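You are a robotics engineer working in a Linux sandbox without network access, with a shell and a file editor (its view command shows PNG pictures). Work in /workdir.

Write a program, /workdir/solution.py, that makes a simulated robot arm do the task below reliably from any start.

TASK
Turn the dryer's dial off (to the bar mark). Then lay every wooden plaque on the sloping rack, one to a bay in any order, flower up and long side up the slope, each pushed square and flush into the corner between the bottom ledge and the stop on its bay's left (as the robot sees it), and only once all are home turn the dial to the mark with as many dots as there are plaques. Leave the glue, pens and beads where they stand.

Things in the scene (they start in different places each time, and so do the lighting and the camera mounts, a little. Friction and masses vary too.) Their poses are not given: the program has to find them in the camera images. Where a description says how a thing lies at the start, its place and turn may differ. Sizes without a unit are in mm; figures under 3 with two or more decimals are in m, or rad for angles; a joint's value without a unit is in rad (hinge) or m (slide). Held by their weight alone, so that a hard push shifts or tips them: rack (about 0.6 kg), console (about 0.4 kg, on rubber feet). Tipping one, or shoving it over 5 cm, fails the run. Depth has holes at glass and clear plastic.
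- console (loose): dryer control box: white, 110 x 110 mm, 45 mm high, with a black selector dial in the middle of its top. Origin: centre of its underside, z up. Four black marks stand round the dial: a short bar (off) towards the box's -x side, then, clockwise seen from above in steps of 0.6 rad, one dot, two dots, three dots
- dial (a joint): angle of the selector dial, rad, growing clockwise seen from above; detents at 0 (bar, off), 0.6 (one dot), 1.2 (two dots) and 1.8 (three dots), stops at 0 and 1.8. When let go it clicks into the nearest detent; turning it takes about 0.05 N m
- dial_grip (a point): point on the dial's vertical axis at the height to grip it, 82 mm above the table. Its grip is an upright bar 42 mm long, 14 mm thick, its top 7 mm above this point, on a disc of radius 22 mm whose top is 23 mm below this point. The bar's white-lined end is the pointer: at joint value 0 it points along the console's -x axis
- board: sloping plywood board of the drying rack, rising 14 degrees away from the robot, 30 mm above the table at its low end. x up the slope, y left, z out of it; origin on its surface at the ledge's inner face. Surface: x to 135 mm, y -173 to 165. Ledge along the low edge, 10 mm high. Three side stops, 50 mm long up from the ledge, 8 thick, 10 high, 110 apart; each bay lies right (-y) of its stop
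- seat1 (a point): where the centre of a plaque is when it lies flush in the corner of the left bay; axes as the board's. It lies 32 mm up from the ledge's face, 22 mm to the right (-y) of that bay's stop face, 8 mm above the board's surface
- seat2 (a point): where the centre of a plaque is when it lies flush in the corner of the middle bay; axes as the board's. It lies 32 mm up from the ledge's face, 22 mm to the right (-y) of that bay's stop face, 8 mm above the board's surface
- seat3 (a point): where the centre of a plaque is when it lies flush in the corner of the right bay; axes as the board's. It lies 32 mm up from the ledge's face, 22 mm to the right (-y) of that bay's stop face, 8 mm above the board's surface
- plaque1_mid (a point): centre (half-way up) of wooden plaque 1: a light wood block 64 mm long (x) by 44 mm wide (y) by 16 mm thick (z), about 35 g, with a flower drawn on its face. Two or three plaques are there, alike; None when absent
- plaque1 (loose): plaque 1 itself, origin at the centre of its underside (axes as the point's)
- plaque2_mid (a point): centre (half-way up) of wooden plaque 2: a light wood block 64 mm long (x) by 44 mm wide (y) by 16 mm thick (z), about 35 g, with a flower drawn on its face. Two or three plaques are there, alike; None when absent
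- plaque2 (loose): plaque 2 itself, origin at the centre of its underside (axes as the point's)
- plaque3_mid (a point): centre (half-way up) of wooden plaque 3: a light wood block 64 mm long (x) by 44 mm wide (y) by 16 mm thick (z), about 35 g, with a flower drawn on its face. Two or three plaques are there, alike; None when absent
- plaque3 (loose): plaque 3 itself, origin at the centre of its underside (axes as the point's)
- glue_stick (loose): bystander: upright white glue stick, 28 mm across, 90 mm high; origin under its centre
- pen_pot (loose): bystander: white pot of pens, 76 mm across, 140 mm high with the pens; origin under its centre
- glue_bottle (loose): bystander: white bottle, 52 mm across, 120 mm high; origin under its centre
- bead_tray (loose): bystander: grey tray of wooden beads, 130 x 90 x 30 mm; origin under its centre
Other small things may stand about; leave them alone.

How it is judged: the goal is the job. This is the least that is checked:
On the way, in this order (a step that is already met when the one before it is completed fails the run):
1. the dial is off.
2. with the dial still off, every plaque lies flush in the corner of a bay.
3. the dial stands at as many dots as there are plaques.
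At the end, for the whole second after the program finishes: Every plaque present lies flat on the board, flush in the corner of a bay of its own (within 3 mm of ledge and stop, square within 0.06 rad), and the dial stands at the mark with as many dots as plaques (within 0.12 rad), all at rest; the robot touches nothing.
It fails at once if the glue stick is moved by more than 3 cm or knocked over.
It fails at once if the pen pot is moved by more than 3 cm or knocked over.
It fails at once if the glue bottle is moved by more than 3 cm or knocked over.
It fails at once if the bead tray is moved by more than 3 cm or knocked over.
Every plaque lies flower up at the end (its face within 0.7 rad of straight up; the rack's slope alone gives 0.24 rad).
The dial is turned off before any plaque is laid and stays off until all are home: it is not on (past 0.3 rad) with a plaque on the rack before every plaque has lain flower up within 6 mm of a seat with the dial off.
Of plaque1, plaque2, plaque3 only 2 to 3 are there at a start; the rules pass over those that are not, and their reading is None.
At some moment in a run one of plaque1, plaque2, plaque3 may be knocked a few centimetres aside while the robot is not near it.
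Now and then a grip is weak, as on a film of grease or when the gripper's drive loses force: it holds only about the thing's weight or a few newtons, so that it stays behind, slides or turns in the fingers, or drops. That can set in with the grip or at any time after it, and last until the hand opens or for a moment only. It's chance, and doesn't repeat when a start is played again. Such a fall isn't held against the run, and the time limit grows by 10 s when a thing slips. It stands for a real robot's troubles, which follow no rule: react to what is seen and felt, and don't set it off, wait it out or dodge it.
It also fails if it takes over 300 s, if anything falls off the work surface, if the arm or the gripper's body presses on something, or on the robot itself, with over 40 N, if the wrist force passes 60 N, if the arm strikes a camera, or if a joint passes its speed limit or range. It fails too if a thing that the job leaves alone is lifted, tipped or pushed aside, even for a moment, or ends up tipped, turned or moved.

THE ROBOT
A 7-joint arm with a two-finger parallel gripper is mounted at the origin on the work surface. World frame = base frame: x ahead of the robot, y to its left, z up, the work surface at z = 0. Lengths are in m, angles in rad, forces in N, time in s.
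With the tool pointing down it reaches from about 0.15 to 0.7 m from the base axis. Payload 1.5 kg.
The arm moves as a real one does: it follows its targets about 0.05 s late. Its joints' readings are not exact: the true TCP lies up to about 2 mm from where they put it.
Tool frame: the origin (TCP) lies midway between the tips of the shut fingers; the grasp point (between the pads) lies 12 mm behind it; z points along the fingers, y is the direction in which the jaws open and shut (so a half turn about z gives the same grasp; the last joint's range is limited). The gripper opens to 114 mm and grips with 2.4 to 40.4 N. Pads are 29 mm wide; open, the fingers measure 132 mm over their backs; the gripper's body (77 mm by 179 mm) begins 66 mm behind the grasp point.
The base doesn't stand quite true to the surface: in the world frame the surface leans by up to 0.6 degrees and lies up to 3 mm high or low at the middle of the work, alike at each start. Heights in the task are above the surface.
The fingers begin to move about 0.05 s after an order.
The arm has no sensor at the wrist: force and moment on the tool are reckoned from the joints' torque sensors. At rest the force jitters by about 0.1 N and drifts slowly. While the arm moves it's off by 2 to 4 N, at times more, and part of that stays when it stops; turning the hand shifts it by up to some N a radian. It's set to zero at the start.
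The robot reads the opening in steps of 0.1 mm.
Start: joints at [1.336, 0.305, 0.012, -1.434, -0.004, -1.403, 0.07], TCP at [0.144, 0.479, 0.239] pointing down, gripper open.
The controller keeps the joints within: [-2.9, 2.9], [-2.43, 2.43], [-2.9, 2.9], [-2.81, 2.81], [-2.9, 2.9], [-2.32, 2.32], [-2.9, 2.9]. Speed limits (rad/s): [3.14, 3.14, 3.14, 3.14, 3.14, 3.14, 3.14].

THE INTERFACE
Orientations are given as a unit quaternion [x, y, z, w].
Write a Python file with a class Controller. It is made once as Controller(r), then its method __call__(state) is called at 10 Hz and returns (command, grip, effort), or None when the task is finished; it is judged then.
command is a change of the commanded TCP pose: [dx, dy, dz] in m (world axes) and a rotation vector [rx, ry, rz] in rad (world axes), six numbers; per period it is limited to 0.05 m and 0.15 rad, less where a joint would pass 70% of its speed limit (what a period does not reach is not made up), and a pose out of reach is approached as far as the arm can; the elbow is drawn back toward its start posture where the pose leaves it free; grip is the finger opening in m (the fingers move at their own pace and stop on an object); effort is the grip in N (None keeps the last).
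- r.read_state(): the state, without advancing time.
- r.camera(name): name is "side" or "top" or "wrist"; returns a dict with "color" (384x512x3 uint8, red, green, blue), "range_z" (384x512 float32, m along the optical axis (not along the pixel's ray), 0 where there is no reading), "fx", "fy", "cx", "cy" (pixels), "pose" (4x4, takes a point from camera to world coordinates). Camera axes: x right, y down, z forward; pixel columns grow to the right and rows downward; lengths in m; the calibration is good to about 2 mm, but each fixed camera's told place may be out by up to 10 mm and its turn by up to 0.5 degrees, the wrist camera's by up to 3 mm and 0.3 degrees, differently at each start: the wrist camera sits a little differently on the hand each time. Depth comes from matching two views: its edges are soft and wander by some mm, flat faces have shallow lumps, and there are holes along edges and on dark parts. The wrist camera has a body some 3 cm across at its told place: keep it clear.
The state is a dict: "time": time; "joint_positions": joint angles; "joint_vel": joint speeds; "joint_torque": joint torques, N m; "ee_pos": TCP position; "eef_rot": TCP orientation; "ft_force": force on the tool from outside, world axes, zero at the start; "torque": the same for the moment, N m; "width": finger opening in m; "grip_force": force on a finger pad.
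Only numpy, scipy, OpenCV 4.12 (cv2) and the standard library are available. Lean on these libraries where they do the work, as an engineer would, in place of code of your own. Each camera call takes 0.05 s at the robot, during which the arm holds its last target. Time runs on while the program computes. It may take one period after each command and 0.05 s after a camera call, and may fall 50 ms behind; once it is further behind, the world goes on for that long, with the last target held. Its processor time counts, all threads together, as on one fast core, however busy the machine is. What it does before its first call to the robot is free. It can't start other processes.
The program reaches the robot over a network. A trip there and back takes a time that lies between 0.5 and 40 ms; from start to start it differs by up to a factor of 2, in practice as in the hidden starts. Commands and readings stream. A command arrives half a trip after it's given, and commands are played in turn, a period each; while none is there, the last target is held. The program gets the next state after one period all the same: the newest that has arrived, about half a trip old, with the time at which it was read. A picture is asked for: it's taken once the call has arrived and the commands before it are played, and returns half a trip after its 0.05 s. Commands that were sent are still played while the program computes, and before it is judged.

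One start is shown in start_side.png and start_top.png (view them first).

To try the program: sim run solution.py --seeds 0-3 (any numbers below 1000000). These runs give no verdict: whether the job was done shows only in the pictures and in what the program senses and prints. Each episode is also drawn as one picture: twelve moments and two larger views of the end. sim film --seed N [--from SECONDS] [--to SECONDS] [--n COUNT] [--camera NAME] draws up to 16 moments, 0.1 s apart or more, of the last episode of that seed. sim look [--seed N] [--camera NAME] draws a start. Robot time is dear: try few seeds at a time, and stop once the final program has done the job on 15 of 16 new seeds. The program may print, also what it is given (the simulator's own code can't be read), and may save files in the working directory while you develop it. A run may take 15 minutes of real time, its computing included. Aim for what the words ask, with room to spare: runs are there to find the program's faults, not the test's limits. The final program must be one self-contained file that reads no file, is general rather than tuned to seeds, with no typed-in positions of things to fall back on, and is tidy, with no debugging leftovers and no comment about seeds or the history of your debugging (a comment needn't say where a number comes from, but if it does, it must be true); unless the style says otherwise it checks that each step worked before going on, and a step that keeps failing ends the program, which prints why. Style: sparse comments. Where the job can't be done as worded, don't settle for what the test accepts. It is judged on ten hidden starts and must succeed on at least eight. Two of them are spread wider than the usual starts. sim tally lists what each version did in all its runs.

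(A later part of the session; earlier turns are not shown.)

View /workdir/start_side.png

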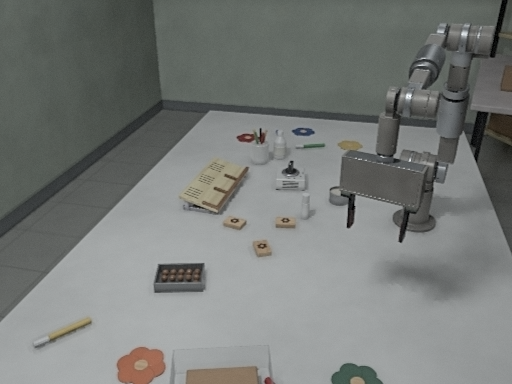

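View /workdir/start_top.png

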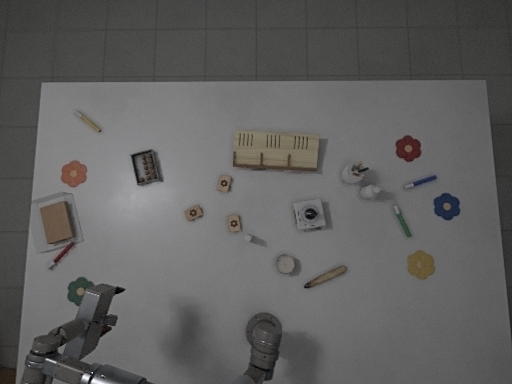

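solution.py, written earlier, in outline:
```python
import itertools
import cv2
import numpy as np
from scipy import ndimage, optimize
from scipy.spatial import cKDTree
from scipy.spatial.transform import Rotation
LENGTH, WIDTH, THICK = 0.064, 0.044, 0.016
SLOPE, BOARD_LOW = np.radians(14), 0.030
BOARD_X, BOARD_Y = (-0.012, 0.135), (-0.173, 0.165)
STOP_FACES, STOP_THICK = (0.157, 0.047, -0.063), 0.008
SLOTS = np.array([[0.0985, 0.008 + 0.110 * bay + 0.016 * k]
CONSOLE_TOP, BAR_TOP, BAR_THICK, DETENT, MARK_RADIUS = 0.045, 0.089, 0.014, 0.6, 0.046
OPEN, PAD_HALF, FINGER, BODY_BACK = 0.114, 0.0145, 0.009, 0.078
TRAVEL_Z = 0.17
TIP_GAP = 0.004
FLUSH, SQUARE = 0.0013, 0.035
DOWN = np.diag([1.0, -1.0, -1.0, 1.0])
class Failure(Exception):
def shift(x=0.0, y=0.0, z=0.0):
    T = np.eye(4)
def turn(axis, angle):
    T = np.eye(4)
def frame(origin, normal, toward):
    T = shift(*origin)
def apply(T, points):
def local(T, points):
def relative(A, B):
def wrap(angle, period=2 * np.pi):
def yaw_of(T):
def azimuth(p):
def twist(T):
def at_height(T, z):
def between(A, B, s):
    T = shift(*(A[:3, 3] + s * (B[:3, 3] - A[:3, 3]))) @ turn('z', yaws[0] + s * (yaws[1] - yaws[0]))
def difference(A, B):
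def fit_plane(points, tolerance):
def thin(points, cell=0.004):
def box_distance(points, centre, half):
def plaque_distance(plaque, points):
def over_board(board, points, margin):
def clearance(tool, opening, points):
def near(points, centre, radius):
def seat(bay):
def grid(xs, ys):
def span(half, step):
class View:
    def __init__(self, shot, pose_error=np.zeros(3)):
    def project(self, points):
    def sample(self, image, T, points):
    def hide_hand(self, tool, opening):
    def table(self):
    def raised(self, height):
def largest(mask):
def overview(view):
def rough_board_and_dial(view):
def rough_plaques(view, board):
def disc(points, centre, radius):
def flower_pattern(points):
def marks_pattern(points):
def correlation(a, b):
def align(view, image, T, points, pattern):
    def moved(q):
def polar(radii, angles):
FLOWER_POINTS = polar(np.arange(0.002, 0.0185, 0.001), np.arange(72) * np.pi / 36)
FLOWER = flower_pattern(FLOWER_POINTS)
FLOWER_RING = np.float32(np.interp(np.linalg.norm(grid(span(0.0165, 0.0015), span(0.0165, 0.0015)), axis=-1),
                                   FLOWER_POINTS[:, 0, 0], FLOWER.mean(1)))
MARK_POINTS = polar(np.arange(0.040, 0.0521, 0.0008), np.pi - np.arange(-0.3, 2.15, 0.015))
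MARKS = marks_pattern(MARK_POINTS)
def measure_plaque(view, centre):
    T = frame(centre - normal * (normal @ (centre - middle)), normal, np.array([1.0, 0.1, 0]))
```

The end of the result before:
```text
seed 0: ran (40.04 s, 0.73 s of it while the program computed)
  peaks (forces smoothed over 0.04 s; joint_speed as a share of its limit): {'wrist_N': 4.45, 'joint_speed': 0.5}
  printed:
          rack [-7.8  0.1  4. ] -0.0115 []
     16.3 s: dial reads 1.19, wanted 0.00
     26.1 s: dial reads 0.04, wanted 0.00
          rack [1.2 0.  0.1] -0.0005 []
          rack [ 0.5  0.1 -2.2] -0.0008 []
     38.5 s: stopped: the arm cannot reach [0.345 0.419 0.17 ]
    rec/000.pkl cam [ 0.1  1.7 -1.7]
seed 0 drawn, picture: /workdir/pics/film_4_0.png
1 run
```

```bash
cd /workdir; cat > lg.py <<'E'
import sys,pickle
from solution import *
np.set_printoptions(precision=2,suppress=True,linewidth=200)
sh,log=pickle.load(open('rec/%s.pkl'%sys.argv[1],'rb'))
for st,T in log:
    if float(sys.argv[2])<=st['time']<=float(sys.argv[3]):
        P=shift(*st['ee_pos']);P[:3,:3]=Rotation.from_quat(st['eef_rot']).as_matrix()
        print('%.2f'%st['time'],st['ee_pos']*1e3,difference(P,T)*1e3,st['ft_force'],'w %.1f f %.1f'%(st['width']*1e3,st['grip_force']),st['joint_positions'] if len(sys.argv)>4 else '')
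E
python3 lg.py 000 18.5 24.5; python3 lg.py 000 29.5 38.5 j
```

```text
18.55 [ 392.83 -218.16  103.86] [-1.08 -0.64 -0.38  3.09  0.11 -1.1 ] [-0.53 -6.53  0.65] w 34.0 f 0.0 
18.65 [ 391.66 -218.72  103.19] [ 0.08 -0.08  0.29  1.85 -1.3  -0.91] [-1.48 -6.4  -0.77] w 34.0 f 0.0 
18.75 [ 391.27 -218.73  102.96] [ 0.47 -0.06  0.53  0.81 -1.77 -0.52] [-2.08 -6.96 -1.52] w 34.0 f 0.0 
18.85 [ 391.41 -218.5   103.32] [ 0.33 -0.3   0.16  0.61 -1.13 -1.42] [-1.   -7.64 -1.2 ] w 34.0 f 0.0 
18.95 [ 391.81 -218.21  103.86] [-0.06 -0.58 -0.38  0.68  0.04 -1.94] [ 0.31 -8.53 -1.33] w 34.0 f 0.0 
19.05 [ 391.88 -218.2   104.06] [-0.14 -0.6  -0.57  0.92  0.61 -1.91] [ 0.57 -8.5  -1.34] w 34.0 f 0.0 
19.15 [ 391.74 -218.38  104.05] [ 0.   -0.42 -0.57  0.64  0.53 -1.13] [ 0.33 -7.93 -1.24] w 34.0 f 0.0 
19.25 [ 391.58 -218.81  103.95] [ 0.17  0.01 -0.47  0.62  0.42 -0.06] [-0.21 -6.53 -0.81] w 34.0 f 0.0 
19.35 [ 391.53 -218.75  103.79] [ 0.21 -0.05 -0.31  0.33  0.1   0.06] [-1.14 -7.03 -1.59] w 34.0 f 0.0 
19.45 [ 391.53 -218.75  102.92] [ 0.22  0.   -3.44  0.76  1.36  0.12] [-0.16 -6.88 -0.66] w 34.0 f 0.0 
19.55 [ 391.62 -218.77  100.3 ] [ 0.13  0.06 -4.82  1.65  3.68  0.18] [-0.15 -5.76  0.54] w 34.0 f 0.0 
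19.65 [ 391.67 -218.72   96.03] [ 0.09  0.06 -4.54  1.62  3.5   0.1 ] [-1.39 -6.21  1.58] w 34.0 f 0.0 
19.75 [ 391.6  -218.67   91.38] [ 0.16  0.06 -3.9   1.28  2.39  0.07] [-1.2  -6.61 -0.32] w 34.0 f 0.0 
19.85 [ 391.52 -218.63   86.81] [ 0.24  0.06 -3.33  0.97  1.32  0.04] [-1.39 -7.36 -0.4 ] w 34.0 f 0.0 
19.95 [ 391.46 -218.6    82.42] [ 0.3   0.07 -2.94  0.79  0.58  0.03] [-1.85 -7.3   0.03] w 34.0 f 0.0 
20.05 [ 391.43 -218.58   78.2 ] [ 0.33  0.1  -2.72  0.74  0.13  0.01] [-0.99 -6.17  0.3 ] w 34.0 f 0.0 
20.15 [ 391.28 -218.37   75.65] [ 0.49 -0.11 -0.17  0.18 -0.53 -0.08] [-1.04 -6.44 -0.21] w 34.0 f 0.0 
20.25 [ 391.48 -218.36   75.64] [ 0.29 -0.12 -0.15 -0.04 -0.1   0.47] [-1.18 -7.08 -0.69] w 34.0 f 0.0 
20.35 [ 391.55 -218.4    75.6 ] [ 0.21 -0.08 -0.12  0.01 -0.18  0.38] [-1.36 -7.76 -0.5 ] w 34.0 f 0.0 
20.45 [ 391.68 -218.5    75.55] [ 0.09  0.02 -0.06  0.21 -0.06  0.31] [-0.63 -7.91 -0.75] w 34.0 f 0.0 
20.55 [ 391.5  -218.44   75.36] [ 0.27 -0.04  0.12  0.02 -0.59  0.28] [ 0.17 -8.04 -0.88] w 34.0 f 0.0 
20.65 [ 391.43 -218.42   75.26] [ 0.33 -0.06  0.23 -0.07 -0.89  0.26] [ 0.36 -7.66 -0.99] w 32.1 f 0.0 
20.75 [ 391.39 -218.41   75.16] [ 0.37 -0.07  0.32 -0.15 -1.13  0.24] [ 0.12 -7.34 -0.37] w 22.6 f 0.0 
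20.85 [ 392.07 -218.5    75.09] [-0.3   0.02  0.39  0.52  0.35 -5.32] [ 0.95 -8.42  1.42] w 13.9 f 15.0 
20.95 [ 391.95 -218.45   75.11] [-0.19 -0.03  0.38  0.19 -0.11 -5.31] [-0.19 -7.59 -0.61] w 13.9 f 15.0 
21.05 [ 391.96 -218.45   75.11] [-0.19 -0.03  0.37  0.06 -0.33  3.64] [-0.45 -7.48 -0.67] w 13.9 f 15.0 
21.15 [ 391.94 -218.45   75.13] [-0.18 -0.03  0.36  0.07 -0.15 19.2 ] [ 0.61 -7.72 -1.02] w 13.9 f 15.0 
21.25 [ 391.36 -218.29   75.13] [ 0.4  -0.19  0.35 -0.46 -1.35 25.74] [ 0.08 -7.42 -0.76] w 13.9 f 15.0 
21.35 [ 391.14 -218.24   75.13] [ 0.62 -0.24  0.35 -0.71 -1.77 33.21] [ 0.45 -8.03 -0.05] w 13.9 f 15.0 
21.45 [ 390.93 -218.2    75.13] [ 0.84 -0.28  0.35 -0.96 -2.3  39.55] [-1.1  -5.71 -2.77] w 13.9 f 15.0 
21.55 [ 390.77 -218.17   75.13] [ 1.   -0.31  0.35 -1.15 -2.73 44.46] [ 1.66 -6.92 -2.07] w 13.9 f 15.0 
21.65 [ 390.73 -218.16   75.14] [ 1.04 -0.32  0.35 -1.18 -2.94 47.65] [ 0.85 -6.71 -1.47] w 13.9 f 15.0 
21.75 [ 390.74 -218.15   75.14] [ 1.03 -0.33  0.35 -1.11 -2.98 49.43] [ 2.53 -4.62 -1.47] w 13.9 f 15.0 
21.85 [ 390.75 -218.15   75.14] [ 1.02 -0.33  0.35 -1.01 -2.95 42.53] [ 2.35 -7.28 -1.36] w 13.9 f 15.0 
21.95 [ 390.76 -218.15   75.13] [ 1.01 -0.33  0.35 -1.03 -2.91 43.13] [ 1.23 -6.09 -3.36] w 13.9 f 15.0 
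22.05 [ 390.76 -218.13   75.14] [ 1.   -0.35  0.35 -1.1  -2.95 54.45] [ 1.46 -6.05 -0.73] w 13.9 f 15.0 
22.15 [ 390.5  -218.08   75.13] [ 1.27 -0.4   0.35 -1.33 -3.55 53.29] [ 2.6  -5.69 -1.18] w 13.9 f 15.0 
22.25 [ 390.32 -218.08   75.13] [ 1.45 -0.4   0.35 -1.43 -3.87 51.74] [ 1.12 -5.74 -1.84] w 13.9 f 15.0 
22.35 [ 390.32 -218.07   75.13] [ 1.45 -0.41  0.35 -1.39 -3.83 48.17] [ 2.43 -5.06 -0.36] w 13.9 f 15.0 
22.45 [ 390.33 -218.07   75.13] [ 1.44 -0.41  0.35 -1.3  -3.78 43.16] [ 3.01 -4.98 -0.49] w 13.9 f 15.0 
22.55 [ 390.33 -218.07   75.13] [ 1.43 -0.41  0.35 -1.2  -3.61 27.41] [ 2.66 -5.81 -2.26] w 13.9 f 15.0 
22.65 [ 390.35 -218.05   75.13] [ 1.42 -0.43  0.35 -1.2  -3.51 22.41] [ 2.87 -5.23 -1.9 ] w 13.9 f 15.0 
22.75 [ 390.35 -218.05   75.13] [ 1.42 -0.43  0.36 -1.23 -3.37 15.86] [ 3.48 -3.57 -1.53] w 13.9 f 15.0 
22.85 [ 390.35 -218.05   75.13] [ 1.42 -0.43  0.35 -1.21 -3.23  8.86] [ 2.14 -3.65 -0.51] w 13.9 f 15.0 
22.95 [ 390.35 -218.04   75.13] [ 1.41 -0.44  0.35 -1.01 -3.15  0.78] [ 2.93 -4.38 -0.73] w 13.9 f 15.0 
23.05 [ 390.32 -218.04   75.14] [ 1.45 -0.44  0.34 -1.06 -2.24 -2.58] [ 3.01 -6.01 -0.69] w 13.9 f 15.0 
23.15 [ 390.18 -217.94   75.19] [ 1.58 -0.54  0.29 -0.98 -1.62 -1.91] [ 3.83 -5.73 -1.73] w 13.9 f 15.0 
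23.25 [ 389.8  -217.76   75.29] [ 1.96 -0.72  0.19 -1.12 -2.   -1.04] [ 2.24 -4.59 -1.99] w 13.9 f 15.0 
23.35 [ 389.51 -217.84   75.95] [ 2.25 -0.64 -0.47 -1.04 -2.73  1.44] [ 2.12 -4.12 -0.55] w 15.7 f 0.0 
23.45 [ 390.15 -218.42   76.73] [ 1.62 -0.06 -1.25  0.03 -1.15  1.51] [ 1.69 -3.77 -0.28] w 25.3 f 0.0 
23.55 [ 391.48 -218.73   77.18] [ 0.28  0.25 -1.7   1.51  2.62  1.01] [ 2.84 -4.68 -0.33] w 32.7 f 0.0 
23.65 [ 391.89 -218.79   77.37] [-0.13  0.31 -1.89  1.95  3.65  0.6 ] [ 2.08 -6.39 -0.94] w 33.9 f 0.0 
23.75 [ 391.86 -218.68   76.97] [-0.09  0.2  -1.49  1.49  2.95  0.4 ] [ 1.92 -5.72 -1.2 ] w 34.0 f 0.0 
23.85 [ 391.19 -218.29   77.98] [ 0.57 -0.25  2.97 -0.56 -0.89  0.19] [ 2.84 -4.78 -1.47] w 34.0 f 0.0 
23.95 [ 390.5  -218.01   84.3 ] [ 1.25 -0.67  8.68 -2.98 -5.14  0.28] [ 1.35 -4.44 -2.83] w 34.0 f 0.0 
24.05 [ 391.22 -218.61   96.84] [ 0.53 -0.2   8.17 -1.82 -3.33  0.29] [ 2.36 -4.58 -3.16] w 34.0 f 0.0 
24.15 [ 392.   -219.17  106.8 ] [-0.26  0.3   3.68 -0.24 -0.51  0.25] [ 3.18 -3.97 -0.26] w 34.0 f 0.0 
24.25 [ 390.   -217.98  115.84] [ 1.75 -0.89 10.07 -3.68 -6.45  0.26] [ 2.55 -3.12 -1.01] w 34.0 f 0.0 
24.35 [ 389.15 -217.68  136.67] [ 2.59 -1.19 17.9  -5.23 -9.58  0.48] [ 3.38 -3.99 -2.25] w 34.0 f 0.0 
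24.45 [ 391.39 -219.    161.75] [ 0.35  0.12  8.25 -0.54 -1.33  0.25] [ 0.81 -4.5  -2.01] w 34.0 f 0.0 
29.52 [ 550.38 -131.33   49.08] [ 0.38 -0.03 -0.86 -0.09  0.38  0.17] [ 1.9  -3.67  0.62] w 10.0 f 0.0 [-0.21  0.47  0.03 -1.78  0.03 -0.66 -0.09]
29.62 [ 550.57 -131.33   48.3 ] [ 0.38 -0.04 -0.85 -0.09  0.36  0.16] [ 2.14 -3.25 -0.49] w 10.0 f 0.0 [-0.21  0.47  0.03 -1.78  0.03 -0.66 -0.09]
29.72 [ 550.76 -131.35   47.52] [ 0.38 -0.04 -0.85 -0.09  0.37  0.16] [ 3.17 -3.13 -0.41] w 10.0 f 0.0 [-0.21  0.47  0.02 -1.78  0.03 -0.65 -0.09]
29.82 [ 550.95 -131.36   46.74] [ 0.38 -0.04 -0.85 -0.09  0.37  0.16] [ 2.02 -1.91  0.21] w 10.0 f 0.0 [-0.21  0.47  0.02 -1.78  0.03 -0.65 -0.09]
29.92 [ 551.14 -131.37   45.97] [ 0.38 -0.04 -0.85 -0.09  0.37  0.15] [ 1.8  -2.21  0.63] w 10.0 f 0.0 [-0.21  0.48  0.02 -1.77  0.03 -0.65 -0.1 ]
30.02 [ 551.33 -131.39   45.19] [ 0.38 -0.04 -0.85 -0.09  0.36  0.16] [ 2.6  -2.87  0.84] w 10.0 f 0.0 [-0.21  0.48  0.02 -1.77  0.03 -0.65 -0.1 ]
30.12 [ 551.53 -131.4    44.42] [ 0.38 -0.04 -0.86 -0.09  0.38  0.16] [ 2.39 -3.26  1.11] w 10.0 f 0.0 [-0.2   0.48  0.02 -1.77  0.03 -0.65 -0.1 ]
30.22 [ 551.72 -131.41   43.64] [ 0.38 -0.04 -0.86 -0.09  0.38  0.15] [ 2.52 -2.86  0.96] w 10.0 f 0.0 [-0.2   0.48  0.02 -1.77  0.04 -0.65 -0.1 ]
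30.32 [ 551.91 -131.43   42.86] [ 0.38 -0.04 -0.86 -0.09  0.37  0.16] [ 2.91 -3.27  1.2 ] w 10.0 f 0.0 [-0.2   0.48  0.02 -1.77  0.04 -0.65 -0.1 ]
30.42 [ 552.1  -131.44   42.09] [ 0.38 -0.04 -0.86 -0.09  0.38  0.15] [ 3.55 -3.61  0.68] w 10.0 f 0.0 [-0.2   0.48  0.01 -1.77  0.04 -0.64 -0.1 ]
30.52 [ 552.29 -131.45   41.31] [ 0.38 -0.04 -0.86 -0.09  0.38  0.16] [ 3.28 -3.72  1.06] w 10.0 f 0.0 [-0.2   0.49  0.01 -1.77  0.04 -0.64 -0.1 ]
30.62 [ 552.47 -131.46   40.53] [ 0.38 -0.04 -0.85 -0.09  0.37  0.16] [ 3.55 -3.59  1.28] w 10.0 f 0.0 [-0.2   0.49  0.01 -1.77  0.04 -0.64 -0.1 ]
30.72 [ 552.67 -131.48   39.75] [ 0.38 -0.04 -0.85 -0.09  0.38  0.16] [ 2.61 -3.09  1.78] w 10.0 f 0.0 [-0.2   0.49  0.01 -1.77  0.04 -0.64 -0.1 ]
30.82 [ 552.86 -131.49   38.98] [ 0.38 -0.04 -0.85 -0.09  0.38  0.16] [ 2.73 -3.    2.33] w 10.0 f 0.0 [-0.2   0.49  0.01 -1.77  0.04 -0.64 -0.1 ]
30.92 [ 552.94 -131.51   38.8 ] [ 0.49 -0.04 -1.46 -0.29  0.06  0.86] [ 0.16 -3.01  6.89] w 10.0 f 2.3 [-0.2   0.49  0.01 -1.77  0.04 -0.64 -0.1 ]
31.02 [ 553.33 -131.65   38.84] [-0.74  0.16  1.9   0.13  1.17  0.55] [ 2.37 -3.83  2.64] w 10.0 f 0.6 [-0.2   0.49  0.01 -1.77  0.04 -0.64 -0.1 ]
31.12 [ 549.96 -130.83   40.83] [ 0.65 -0.52  8.   -1.95 -6.96 -0.17] [ 2.65 -3.48 -0.48] w 10.0 f 0.0 [-0.2   0.49  0.01 -1.77  0.04 -0.65 -0.11]
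31.22 [ 548.34 -131.07   50.36] [-0.09 -0.12  8.13 -1.14 -5.08  0.01] [ 3.1  -4.08 -1.29] w 10.0 f 0.0 [-0.2   0.47  0.   -1.77  0.04 -0.67 -0.11]
31.32 [ 546.89 -131.21   61.04] [-0.63  0.16  5.54 -0.31 -1.8   0.2 ] [ 2.56 -3.42 -0.15] w 10.0 f 0.0 [-0.19  0.45  0.   -1.77  0.04 -0.69 -0.11]
31.42 [ 545.99 -131.28   68.44] [-0.56  0.29  1.54  0.33  0.98  0.27] [ 2.63 -3.38 -0.81] w 10.0 f 0.0 [-0.19  0.44  0.   -1.76  0.05 -0.7  -0.11]
31.57 [ 543.57 -130.54   73.56] [ 1.86 -0.45  6.82 -1.52 -4.53  0.02] [ 1.63 -3.99 -0.78] w 10.0 f 0.0 [-0.19  0.43 -0.   -1.76  0.05 -0.72 -0.11]
31.68 [ 543.33 -130.34   89.67] [ 2.11 -0.65 15.51 -2.76 -5.91  0.22] [ 2.67 -3.53 -3.3 ] w 10.0 f 0.0 [-0.19  0.41 -0.   -1.74  0.05 -0.76 -0.11]
31.77 [ 544.71 -130.76  117.89] [ 0.73 -0.23 16.9  -1.69 -1.88  0.21] [ 2.71 -4.07  0.38] w 10.0 f 0.0 [-0.19  0.38 -0.   -1.7   0.04 -0.83 -0.1 ]
31.88 [ 545.92 -130.73  147.03] [-0.48 -0.26 12.57 -0.61  2.65 -0.4 ] [ 2.85 -2.72 -0.46] w 10.0 f 0.0 [-0.19  0.34 -0.   -1.66  0.04 -0.9  -0.1 ]
31.98 [ 546.72 -131.4   167.1 ] [-1.29  0.41  2.9   1.14  6.98 -0.11] [ 3.29 -3.3   1.65] w 10.0 f 0.0 [-0.19  0.33 -0.   -1.63  0.04 -0.94 -0.1 ]
32.08 [ 541.96 -130.71  173.03] [-15.45   3.73  -4.84   3.82  15.45   0.33] [ 6.89 -5.34  1.57] w 10.0 f 0.0 [-0.19  0.31 -0.   -1.64  0.04 -0.94 -0.1 ]
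32.17 [ 513.13 -125.35  169.41] [-21.76   5.82  -4.57   0.97   5.49   3.56] [ 4.37 -3.89  0.68] w 10.0 f 0.0 [-0.18  0.25 -0.02 -1.72  0.04 -0.92 -0.1 ]
32.27 [ 482.78 -120.03  167.07] [-10.33   4.52  -4.03   0.23   2.17   7.77] [ 2.04 -2.93  0.53] w 10.0 f 0.0 [-0.17  0.2  -0.03 -1.8   0.05 -0.9  -0.1 ]
32.38 [ 471.99 -117.7   166.38] [ 0.46  2.18 -3.33  0.02  2.97  8.16] [ 1.61 -2.81  1.49] w 11.8 f 0.0 [-0.16  0.17 -0.04 -1.83  0.05 -0.89 -0.1 ]
32.48 [ 473.43 -117.    166.39] [-0.98  1.48 -3.35 -0.27  6.57  6.05] [ 1.07 -3.51 -0.59] w 21.3 f 0.0 [-0.16  0.17 -0.03 -1.83  0.05 -0.89 -0.1 ]
32.58 [ 473.83 -115.77  166.22] [-1.38  0.26 -3.18  0.37  6.77  2.4 ] [ 3.15 -4.78 -0.01] w 32.4 f 0.0 [-0.16  0.17 -0.03 -1.83  0.05 -0.89 -0.1 ]
32.67 [ 473.68 -114.27  165.83] [-1.23 -1.24 -2.79  0.1   5.84 -1.26] [ 2.34 -3.97  1.49] w 43.7 f 0.0 [-0.16  0.17 -0.04 -1.84  0.05 -0.89 -0.1 ]
32.77 [ 473.06 -114.78  165.14] [-0.61 -0.74 -2.1   0.55  4.02 -1.05] [ 1.94 -3.71  2.36] w 55.0 f 0.0 [-0.16  0.17 -0.04 -1.84  0.05 -0.89 -0.1 ]
32.88 [ 472.72 -114.98  164.49] [-0.27 -0.53 -1.44  0.23  2.69 -0.59] [ 0.35 -3.54  1.33] w 66.3 f 0.0 [-0.16  0.17 -0.04 -1.84  0.05 -0.89 -0.1 ]
32.98 [ 472.51 -115.21  164.04] [-0.06 -0.31 -1.    0.12  1.76 -0.23] [ 1.07 -3.59  2.13] w 77.6 f 0.0 [-0.16  0.18 -0.04 -1.84  0.05 -0.89 -0.1 ]
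33.08 [ 472.39 -115.37  163.77] [ 0.06 -0.15 -0.72  0.05  1.2   0.03] [ 1.61 -3.05  2.13] w 88.9 f 0.0 [-0.16  0.18 -0.04 -1.84  0.05 -0.89 -0.1 ]
33.17 [ 472.3  -115.46  163.6 ] [ 0.15 -0.05 -0.56 -0.    0.86  0.2 ] [ 2.08 -2.96  1.97] w 100.2 f 0.0 [-0.15  0.18 -0.04 -1.84  0.05 -0.89 -0.1 ]
33.27 [ 472.23 -115.51  163.49] [ 0.22 -0.01 -0.45 -0.04  0.64  0.26] [ 2.34 -3.08  1.54] w 110.9 f 0.0 [-0.15  0.18 -0.04 -1.84  0.05 -0.89 -0.1 ]
33.38 [ 472.11 -115.5   163.41] [ 0.34 -0.02 -0.36 -0.11  0.29  0.28] [ 2.85 -2.39  1.95] w 113.6 f 0.0 [-0.15  0.18 -0.04 -1.84  0.05 -0.89 -0.1 ]
33.48 [ 472.04 -115.5   163.36] [ 0.41 -0.02 -0.31 -0.14  0.14  0.28] [ 2.34 -2.49  1.73] w 113.9 f 0.0 [-0.15  0.18 -0.04 -1.84  0.05 -0.89 -0.1 ]
33.58 [ 472.   -115.48  163.32] [ 0.45 -0.03 -0.27 -0.15  0.06  0.26] [ 2.22 -2.62  1.23] w 114.0 f 0.0 [-0.15  0.18 -0.04 -1.84  0.05 -0.89 -0.1 ]
33.67 [ 471.95 -115.46  163.27] [ 0.5  -0.05 -0.23 -0.17 -0.05  0.23] [ 2.52 -2.66  1.09] w 114.0 f 0.0 [-0.15  0.18 -0.04 -1.84  0.05 -0.89 -0.1 ]
33.77 [ 471.87 -115.44  163.23] [ 0.58 -0.07 -0.18 -0.21 -0.26  0.2 ] [ 2.42 -2.47  1.15] w 114.0 f 0.0 [-0.15  0.18 -0.05 -1.84  0.05 -0.89 -0.1 ]
33.88 [ 471.82 -115.43  163.18] [ 0.63 -0.09 -0.14 -0.23 -0.36  0.19] [ 2.55 -2.78  1.59] w 114.0 f 0.0 [-0.15  0.18 -0.05 -1.84  0.05 -0.89 -0.1 ]
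34.03 [ 471.68 -115.08  163.12] [ 0.    2.78 -0.03 -0.16  0.42  5.41] [ 2.31 -3.41  1.35] w 114.0 f 0.0 [-0.15  0.18 -0.05 -1.84  0.05 -0.89 -0.1 ]
34.13 [ 469.37 -112.79  162.02] [ 0.11  9.72  1.19  0.4  -0.66 19.42] [ 2.31 -4.71  0.28] w 114.0 f 0.0 [-0.14  0.18 -0.05 -1.84  0.05 -0.89 -0.1 ]
34.23 [ 466.37 -101.26  162.02] [-0.38 12.84  1.38 -0.12  0.16 28.33] [ 3.35 -4.39  1.11] w 114.0 f 0.0 [-0.13  0.17 -0.04 -1.85  0.04 -0.9  -0.09]
34.33 [463.69 -80.02 162.7 ] [-2.35 11.07  0.95 -1.32  2.56 23.36] [ 3.21 -4.82 -0.16] w 114.0 f 0.0 [-0.1   0.15 -0.02 -1.86  0.04 -0.9  -0.09]
34.43 [459.   -56.12 163.51] [-3.3  10.85  0.45 -1.81  4.67 22.02] [ 2.75 -3.3   0.31] w 114.0 f 0.0 [-0.06  0.14 -0.   -1.88  0.03 -0.91 -0.07]
34.53 [452.84 -31.75 164.09] [-3.65 13.78  0.22 -1.93  6.04 27.82] [ 1.74 -3.5  -0.42] w 114.0 f 0.0 [-0.03  0.12  0.02 -1.89  0.02 -0.93 -0.06]
34.63 [445.76  -4.57 164.61] [-3.8  16.9   0.1  -2.    6.92 34.37] [ 1.62 -2.54  0.81] w 114.0 f 0.0 [ 0.02  0.11  0.04 -1.91  0.01 -0.94 -0.04]
34.73 [438.33  26.17 165.11] [-4.18 18.87  0.02 -2.22  7.66 37.88] [ 2.84 -3.53  1.26] w 114.0 f 0.0 [ 0.06  0.1   0.07 -1.91  0.01 -0.96 -0.02]
34.83 [430.5   60.29 165.61] [-4.57 19.27 -0.02 -3.35  8.18 39.05] [ 1.54 -2.3   0.12] w 114.0 f 0.0 [ 0.12  0.09  0.1  -1.92 -0.   -0.97  0.01]
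34.93 [420.31  95.33 165.04] [-2.91 19.96  1.01 -3.15  5.58 39.17] [ 2.73 -1.57 -1.29] w 114.0 f 0.0 [ 0.17  0.09  0.14 -1.92 -0.01 -0.99  0.04]
35.03 [410.74 131.44 166.22] [-2.   20.17  0.31 -3.23  7.02 37.69] [ 2.92 -1.87  0.08] w 114.0 f 0.0 [ 0.23  0.09  0.17 -1.91 -0.02 -1.01  0.06]
35.13 [401.82 168.45 167.06] [-1.75 19.49 -0.07 -3.87  7.75 35.56] [ 2.66 -2.29 -0.59] w 114.0 f 0.0 [ 0.29  0.11  0.21 -1.89 -0.03 -1.04  0.09]
35.23 [392.71 205.56 167.7 ] [-1.16 18.1  -0.24 -4.59  7.59 31.79] [ 3.31 -1.74  0.55] w 114.0 f 0.0 [ 0.34  0.13  0.24 -1.86 -0.04 -1.06  0.12]
35.33 [383.85 241.34 168.26] [-0.52 16.84 -0.35 -5.32  7.07 28.83] [ 2.63 -1.84  0.07] w 114.0 f 0.0 [ 0.4   0.16  0.27 -1.82 -0.05 -1.09  0.14]
35.43 [375.76 274.59 168.76] [-0.24 16.3  -0.42 -5.25  6.53 27.39] [ 0.7  -0.38 -1.36] w 114.0 f 0.0 [ 0.45  0.19  0.3  -1.78 -0.07 -1.11  0.16]
35.53 [367.87 306.42 169.23] [ 0.43 14.77 -0.5  -5.67  5.65 24.31] [ 0.4  -1.06 -0.32] w 114.0 f 0.0 [ 0.5   0.23  0.32 -1.73 -0.08 -1.14  0.17]
35.63 [360.74 335.3  169.64] [ 1.04 13.19 -0.56 -5.47  4.81 20.99] [ 1.77  0.64 -1.  ] w 114.0 f 0.0 [ 0.54  0.26  0.34 -1.68 -0.1  -1.17  0.18]
35.73 [354.51 361.01 169.99] [ 1.63 11.16 -0.6  -5.47  4.13 17.21] [ 0.42  0.12 -0.04] w 114.0 f 0.0 [ 0.59  0.3   0.36 -1.64 -0.11 -1.2   0.19]
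35.83 [349.59 383.46 170.24] [ 1.9   8.17 -0.6  -7.29  4.56 12.9 ] [ 0.2  -0.48 -0.44] w 114.0 f 0.0 [ 0.62  0.33  0.37 -1.59 -0.13 -1.22  0.19]
35.93 [345.74 401.47 170.53] [ 2.26  4.82 -0.69 -8.84  4.82  8.39] [-0.02 -0.73 -0.56] w 114.0 f 0.0 [ 0.65  0.36  0.37 -1.55 -0.13 -1.24  0.19]
36.03 [342.43 413.83 170.67] [ 3.37  1.69 -0.72 -7.43  3.27  2.39] [ 1.71 -0.75  0.09] w 114.0 f 0.0 [ 0.68  0.38  0.37 -1.52 -0.14 -1.26  0.19]
36.13 [340.77 420.74 170.8 ] [ 4.26 -2.01 -0.8  -5.85  1.2  -6.51] [ 0.34  0.52 -0.08] w 114.0 f 0.0 [ 0.69  0.39  0.36 -1.5  -0.14 -1.27  0.18]
36.23 [342.97 420.33 170.75] [ 2.06 -1.6  -0.75 -2.28  2.15 -5.39] [ 1.9   1.27 -1.65] w 114.0 f 0.0 [ 0.7   0.4   0.35 -1.49 -0.14 -1.27  0.18]
36.33 [346.23 416.94 170.62] [-1.2   1.79 -0.62  0.7   2.43  3.34] [-0.13 -0.12 -0.48] w 114.0 f 0.0 [ 0.71  0.4   0.33 -1.49 -0.14 -1.27  0.18]
36.43 [347.93 415.64 170.54] [-2.9   3.1  -0.54  1.09  2.08  8.03] [-0.49 -0.1  -1.16] w 114.0 f 0.0 [ 0.71  0.4   0.32 -1.49 -0.13 -1.27  0.17]
36.53 [346.21 417.53 170.45] [-1.18  1.2  -0.45 -0.41  1.07  4.23] [ 1.67 -0.21  0.46] w 114.0 f 0.0 [ 0.72  0.4   0.31 -1.49 -0.13 -1.27  0.17]
36.63 [344.59 418.91 170.44] [ 0.44 -0.18 -0.44 -0.47  0.63  0.17] [-0.61  0.53 -0.56] w 114.0 f 0.0 [ 0.73  0.4   0.3  -1.48 -0.12 -1.27  0.17]
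36.73 [343.35 420.04 170.43] [ 1.69 -1.31 -0.43 -0.94 -0.07 -2.95] [ 0.07 -0.22 -1.21] w 114.0 f 0.0 [ 0.74  0.4   0.29 -1.48 -0.12 -1.27  0.16]
36.83 [343.75 419.83 170.31] [ 1.28 -1.1  -0.31 -0.86 -0.38 -2.68] [1.47 0.2  0.65] w 114.0 f 0.0 [ 0.75  0.41  0.28 -1.48 -0.11 -1.27  0.16]
36.93 [345.48 418.18 169.98] [-0.45  0.55  0.02  0.58 -0.07  1.09] [ 0.83  1.09 -0.94] w 114.0 f 0.0 [ 0.75  0.41  0.27 -1.48 -0.11 -1.27  0.15]
37.03 [347.29 416.42 170.01] [-2.25  2.31 -0.01  1.37  0.4   5.91] [ 0.97 -0.37 -2.14] w 114.0 f 0.0 [ 0.76  0.41  0.26 -1.48 -0.11 -1.27  0.15]
37.13 [348.34 415.6  170.07] [-3.3   3.14 -0.07  2.5   1.65  7.69] [ 2.1  -1.32  0.74] w 114.0 f 0.0 [ 0.76  0.41  0.25 -1.47 -0.11 -1.27  0.15]
37.23 [344.53 419.14 170.  ] [ 0.5  -0.41  0.   -0.25 -0.66 -0.81] [ 1.39 -1.27 -0.46] w 114.0 f 0.0 [ 0.77  0.41  0.25 -1.47 -0.1  -1.27  0.15]
37.33 [340.8  422.64 170.01] [ 4.23 -3.91 -0.01 -2.83 -2.9  -9.95] [ 0.81 -0.75 -1.38] w 114.0 f 0.0 [ 0.78  0.41  0.24 -1.47 -0.1  -1.27  0.14]
37.43 [343.29 420.57 170.05] [ 1.74 -1.84 -0.05 -0.97 -0.21 -5.73] [ 0.75  0.61 -0.85] w 114.0 f 0.0 [ 0.79  0.41  0.23 -1.47 -0.09 -1.27  0.14]
37.53 [348.62 415.74 170.05] [-3.59  2.99 -0.05  1.64  2.33  6.95] [ 1.27  0.64 -0.83] w 114.0 f 0.0 [ 0.78  0.41  0.22 -1.47 -0.09 -1.27  0.14]
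37.63 [351.41 411.75 170.14] [-6.37  6.98 -0.14  6.83  3.52 15.55] [ 1.33 -1.71 -1.3 ] w 114.0 f 0.0 [ 0.79  0.41  0.2  -1.47 -0.09 -1.27  0.14]
37.73 [347.6  415.28 169.93] [-2.57  3.45  0.07  3.96  0.37  7.49] [ 1.72 -1.89  0.9 ] w 114.0 f 0.0 [ 0.8   0.41  0.2  -1.47 -0.09 -1.27  0.13]
37.83 [340.68 424.76 169.83] [  4.35  -6.03   0.17  -7.97  -2.04 -11.45] [ 0.45  0.24 -0.87] w 114.0 f 0.0 [ 0.81  0.41  0.21 -1.47 -0.08 -1.27  0.13]
37.93 [338.84 426.48 169.89] [  6.19  -7.74   0.11  -8.02  -1.27 -22.96] [ 0.63  1.42 -1.34] w 114.0 f 0.0 [ 0.82  0.41  0.2  -1.46 -0.08 -1.27  0.12]
38.03 [342.28 422.35 169.96] [  2.75  -3.62   0.04  -3.79  -0.24 -10.84] [-0.79  1.66 -0.27] w 114.0 f 0.0 [ 0.82  0.41  0.19 -1.46 -0.08 -1.27  0.12]
38.13 [348.06 415.36 170.01] [-3.03  3.37 -0.01  2.71  0.44  9.86] [ 0.29 -0.65 -1.43] w 114.0 f 0.0 [ 0.81  0.42  0.18 -1.46 -0.08 -1.27  0.13]
38.23 [352.07 411.53 170.14] [-7.04  7.2  -0.14  5.62  3.49 22.84] [ 3.71 -1.82  0.12] w 114.0 f 0.0 [ 0.81  0.42  0.16 -1.46 -0.08 -1.27  0.13]
38.33 [348.23 414.76 169.99] [-3.19  3.97  0.01  3.55 -0.05 17.1 ] [ 2.16 -0.47  0.09] w 114.0 f 0.0 [ 0.82  0.42  0.16 -1.46 -0.07 -1.27  0.13]
38.43 [340.53 422.75 169.78] [ 4.5  -4.02  0.22 -3.41 -4.75 -5.25] [ 1.12 -1.14 -1.82] w 114.0 f 0.0 [ 0.83  0.42  0.17 -1.46 -0.07 -1.27  0.12]
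```

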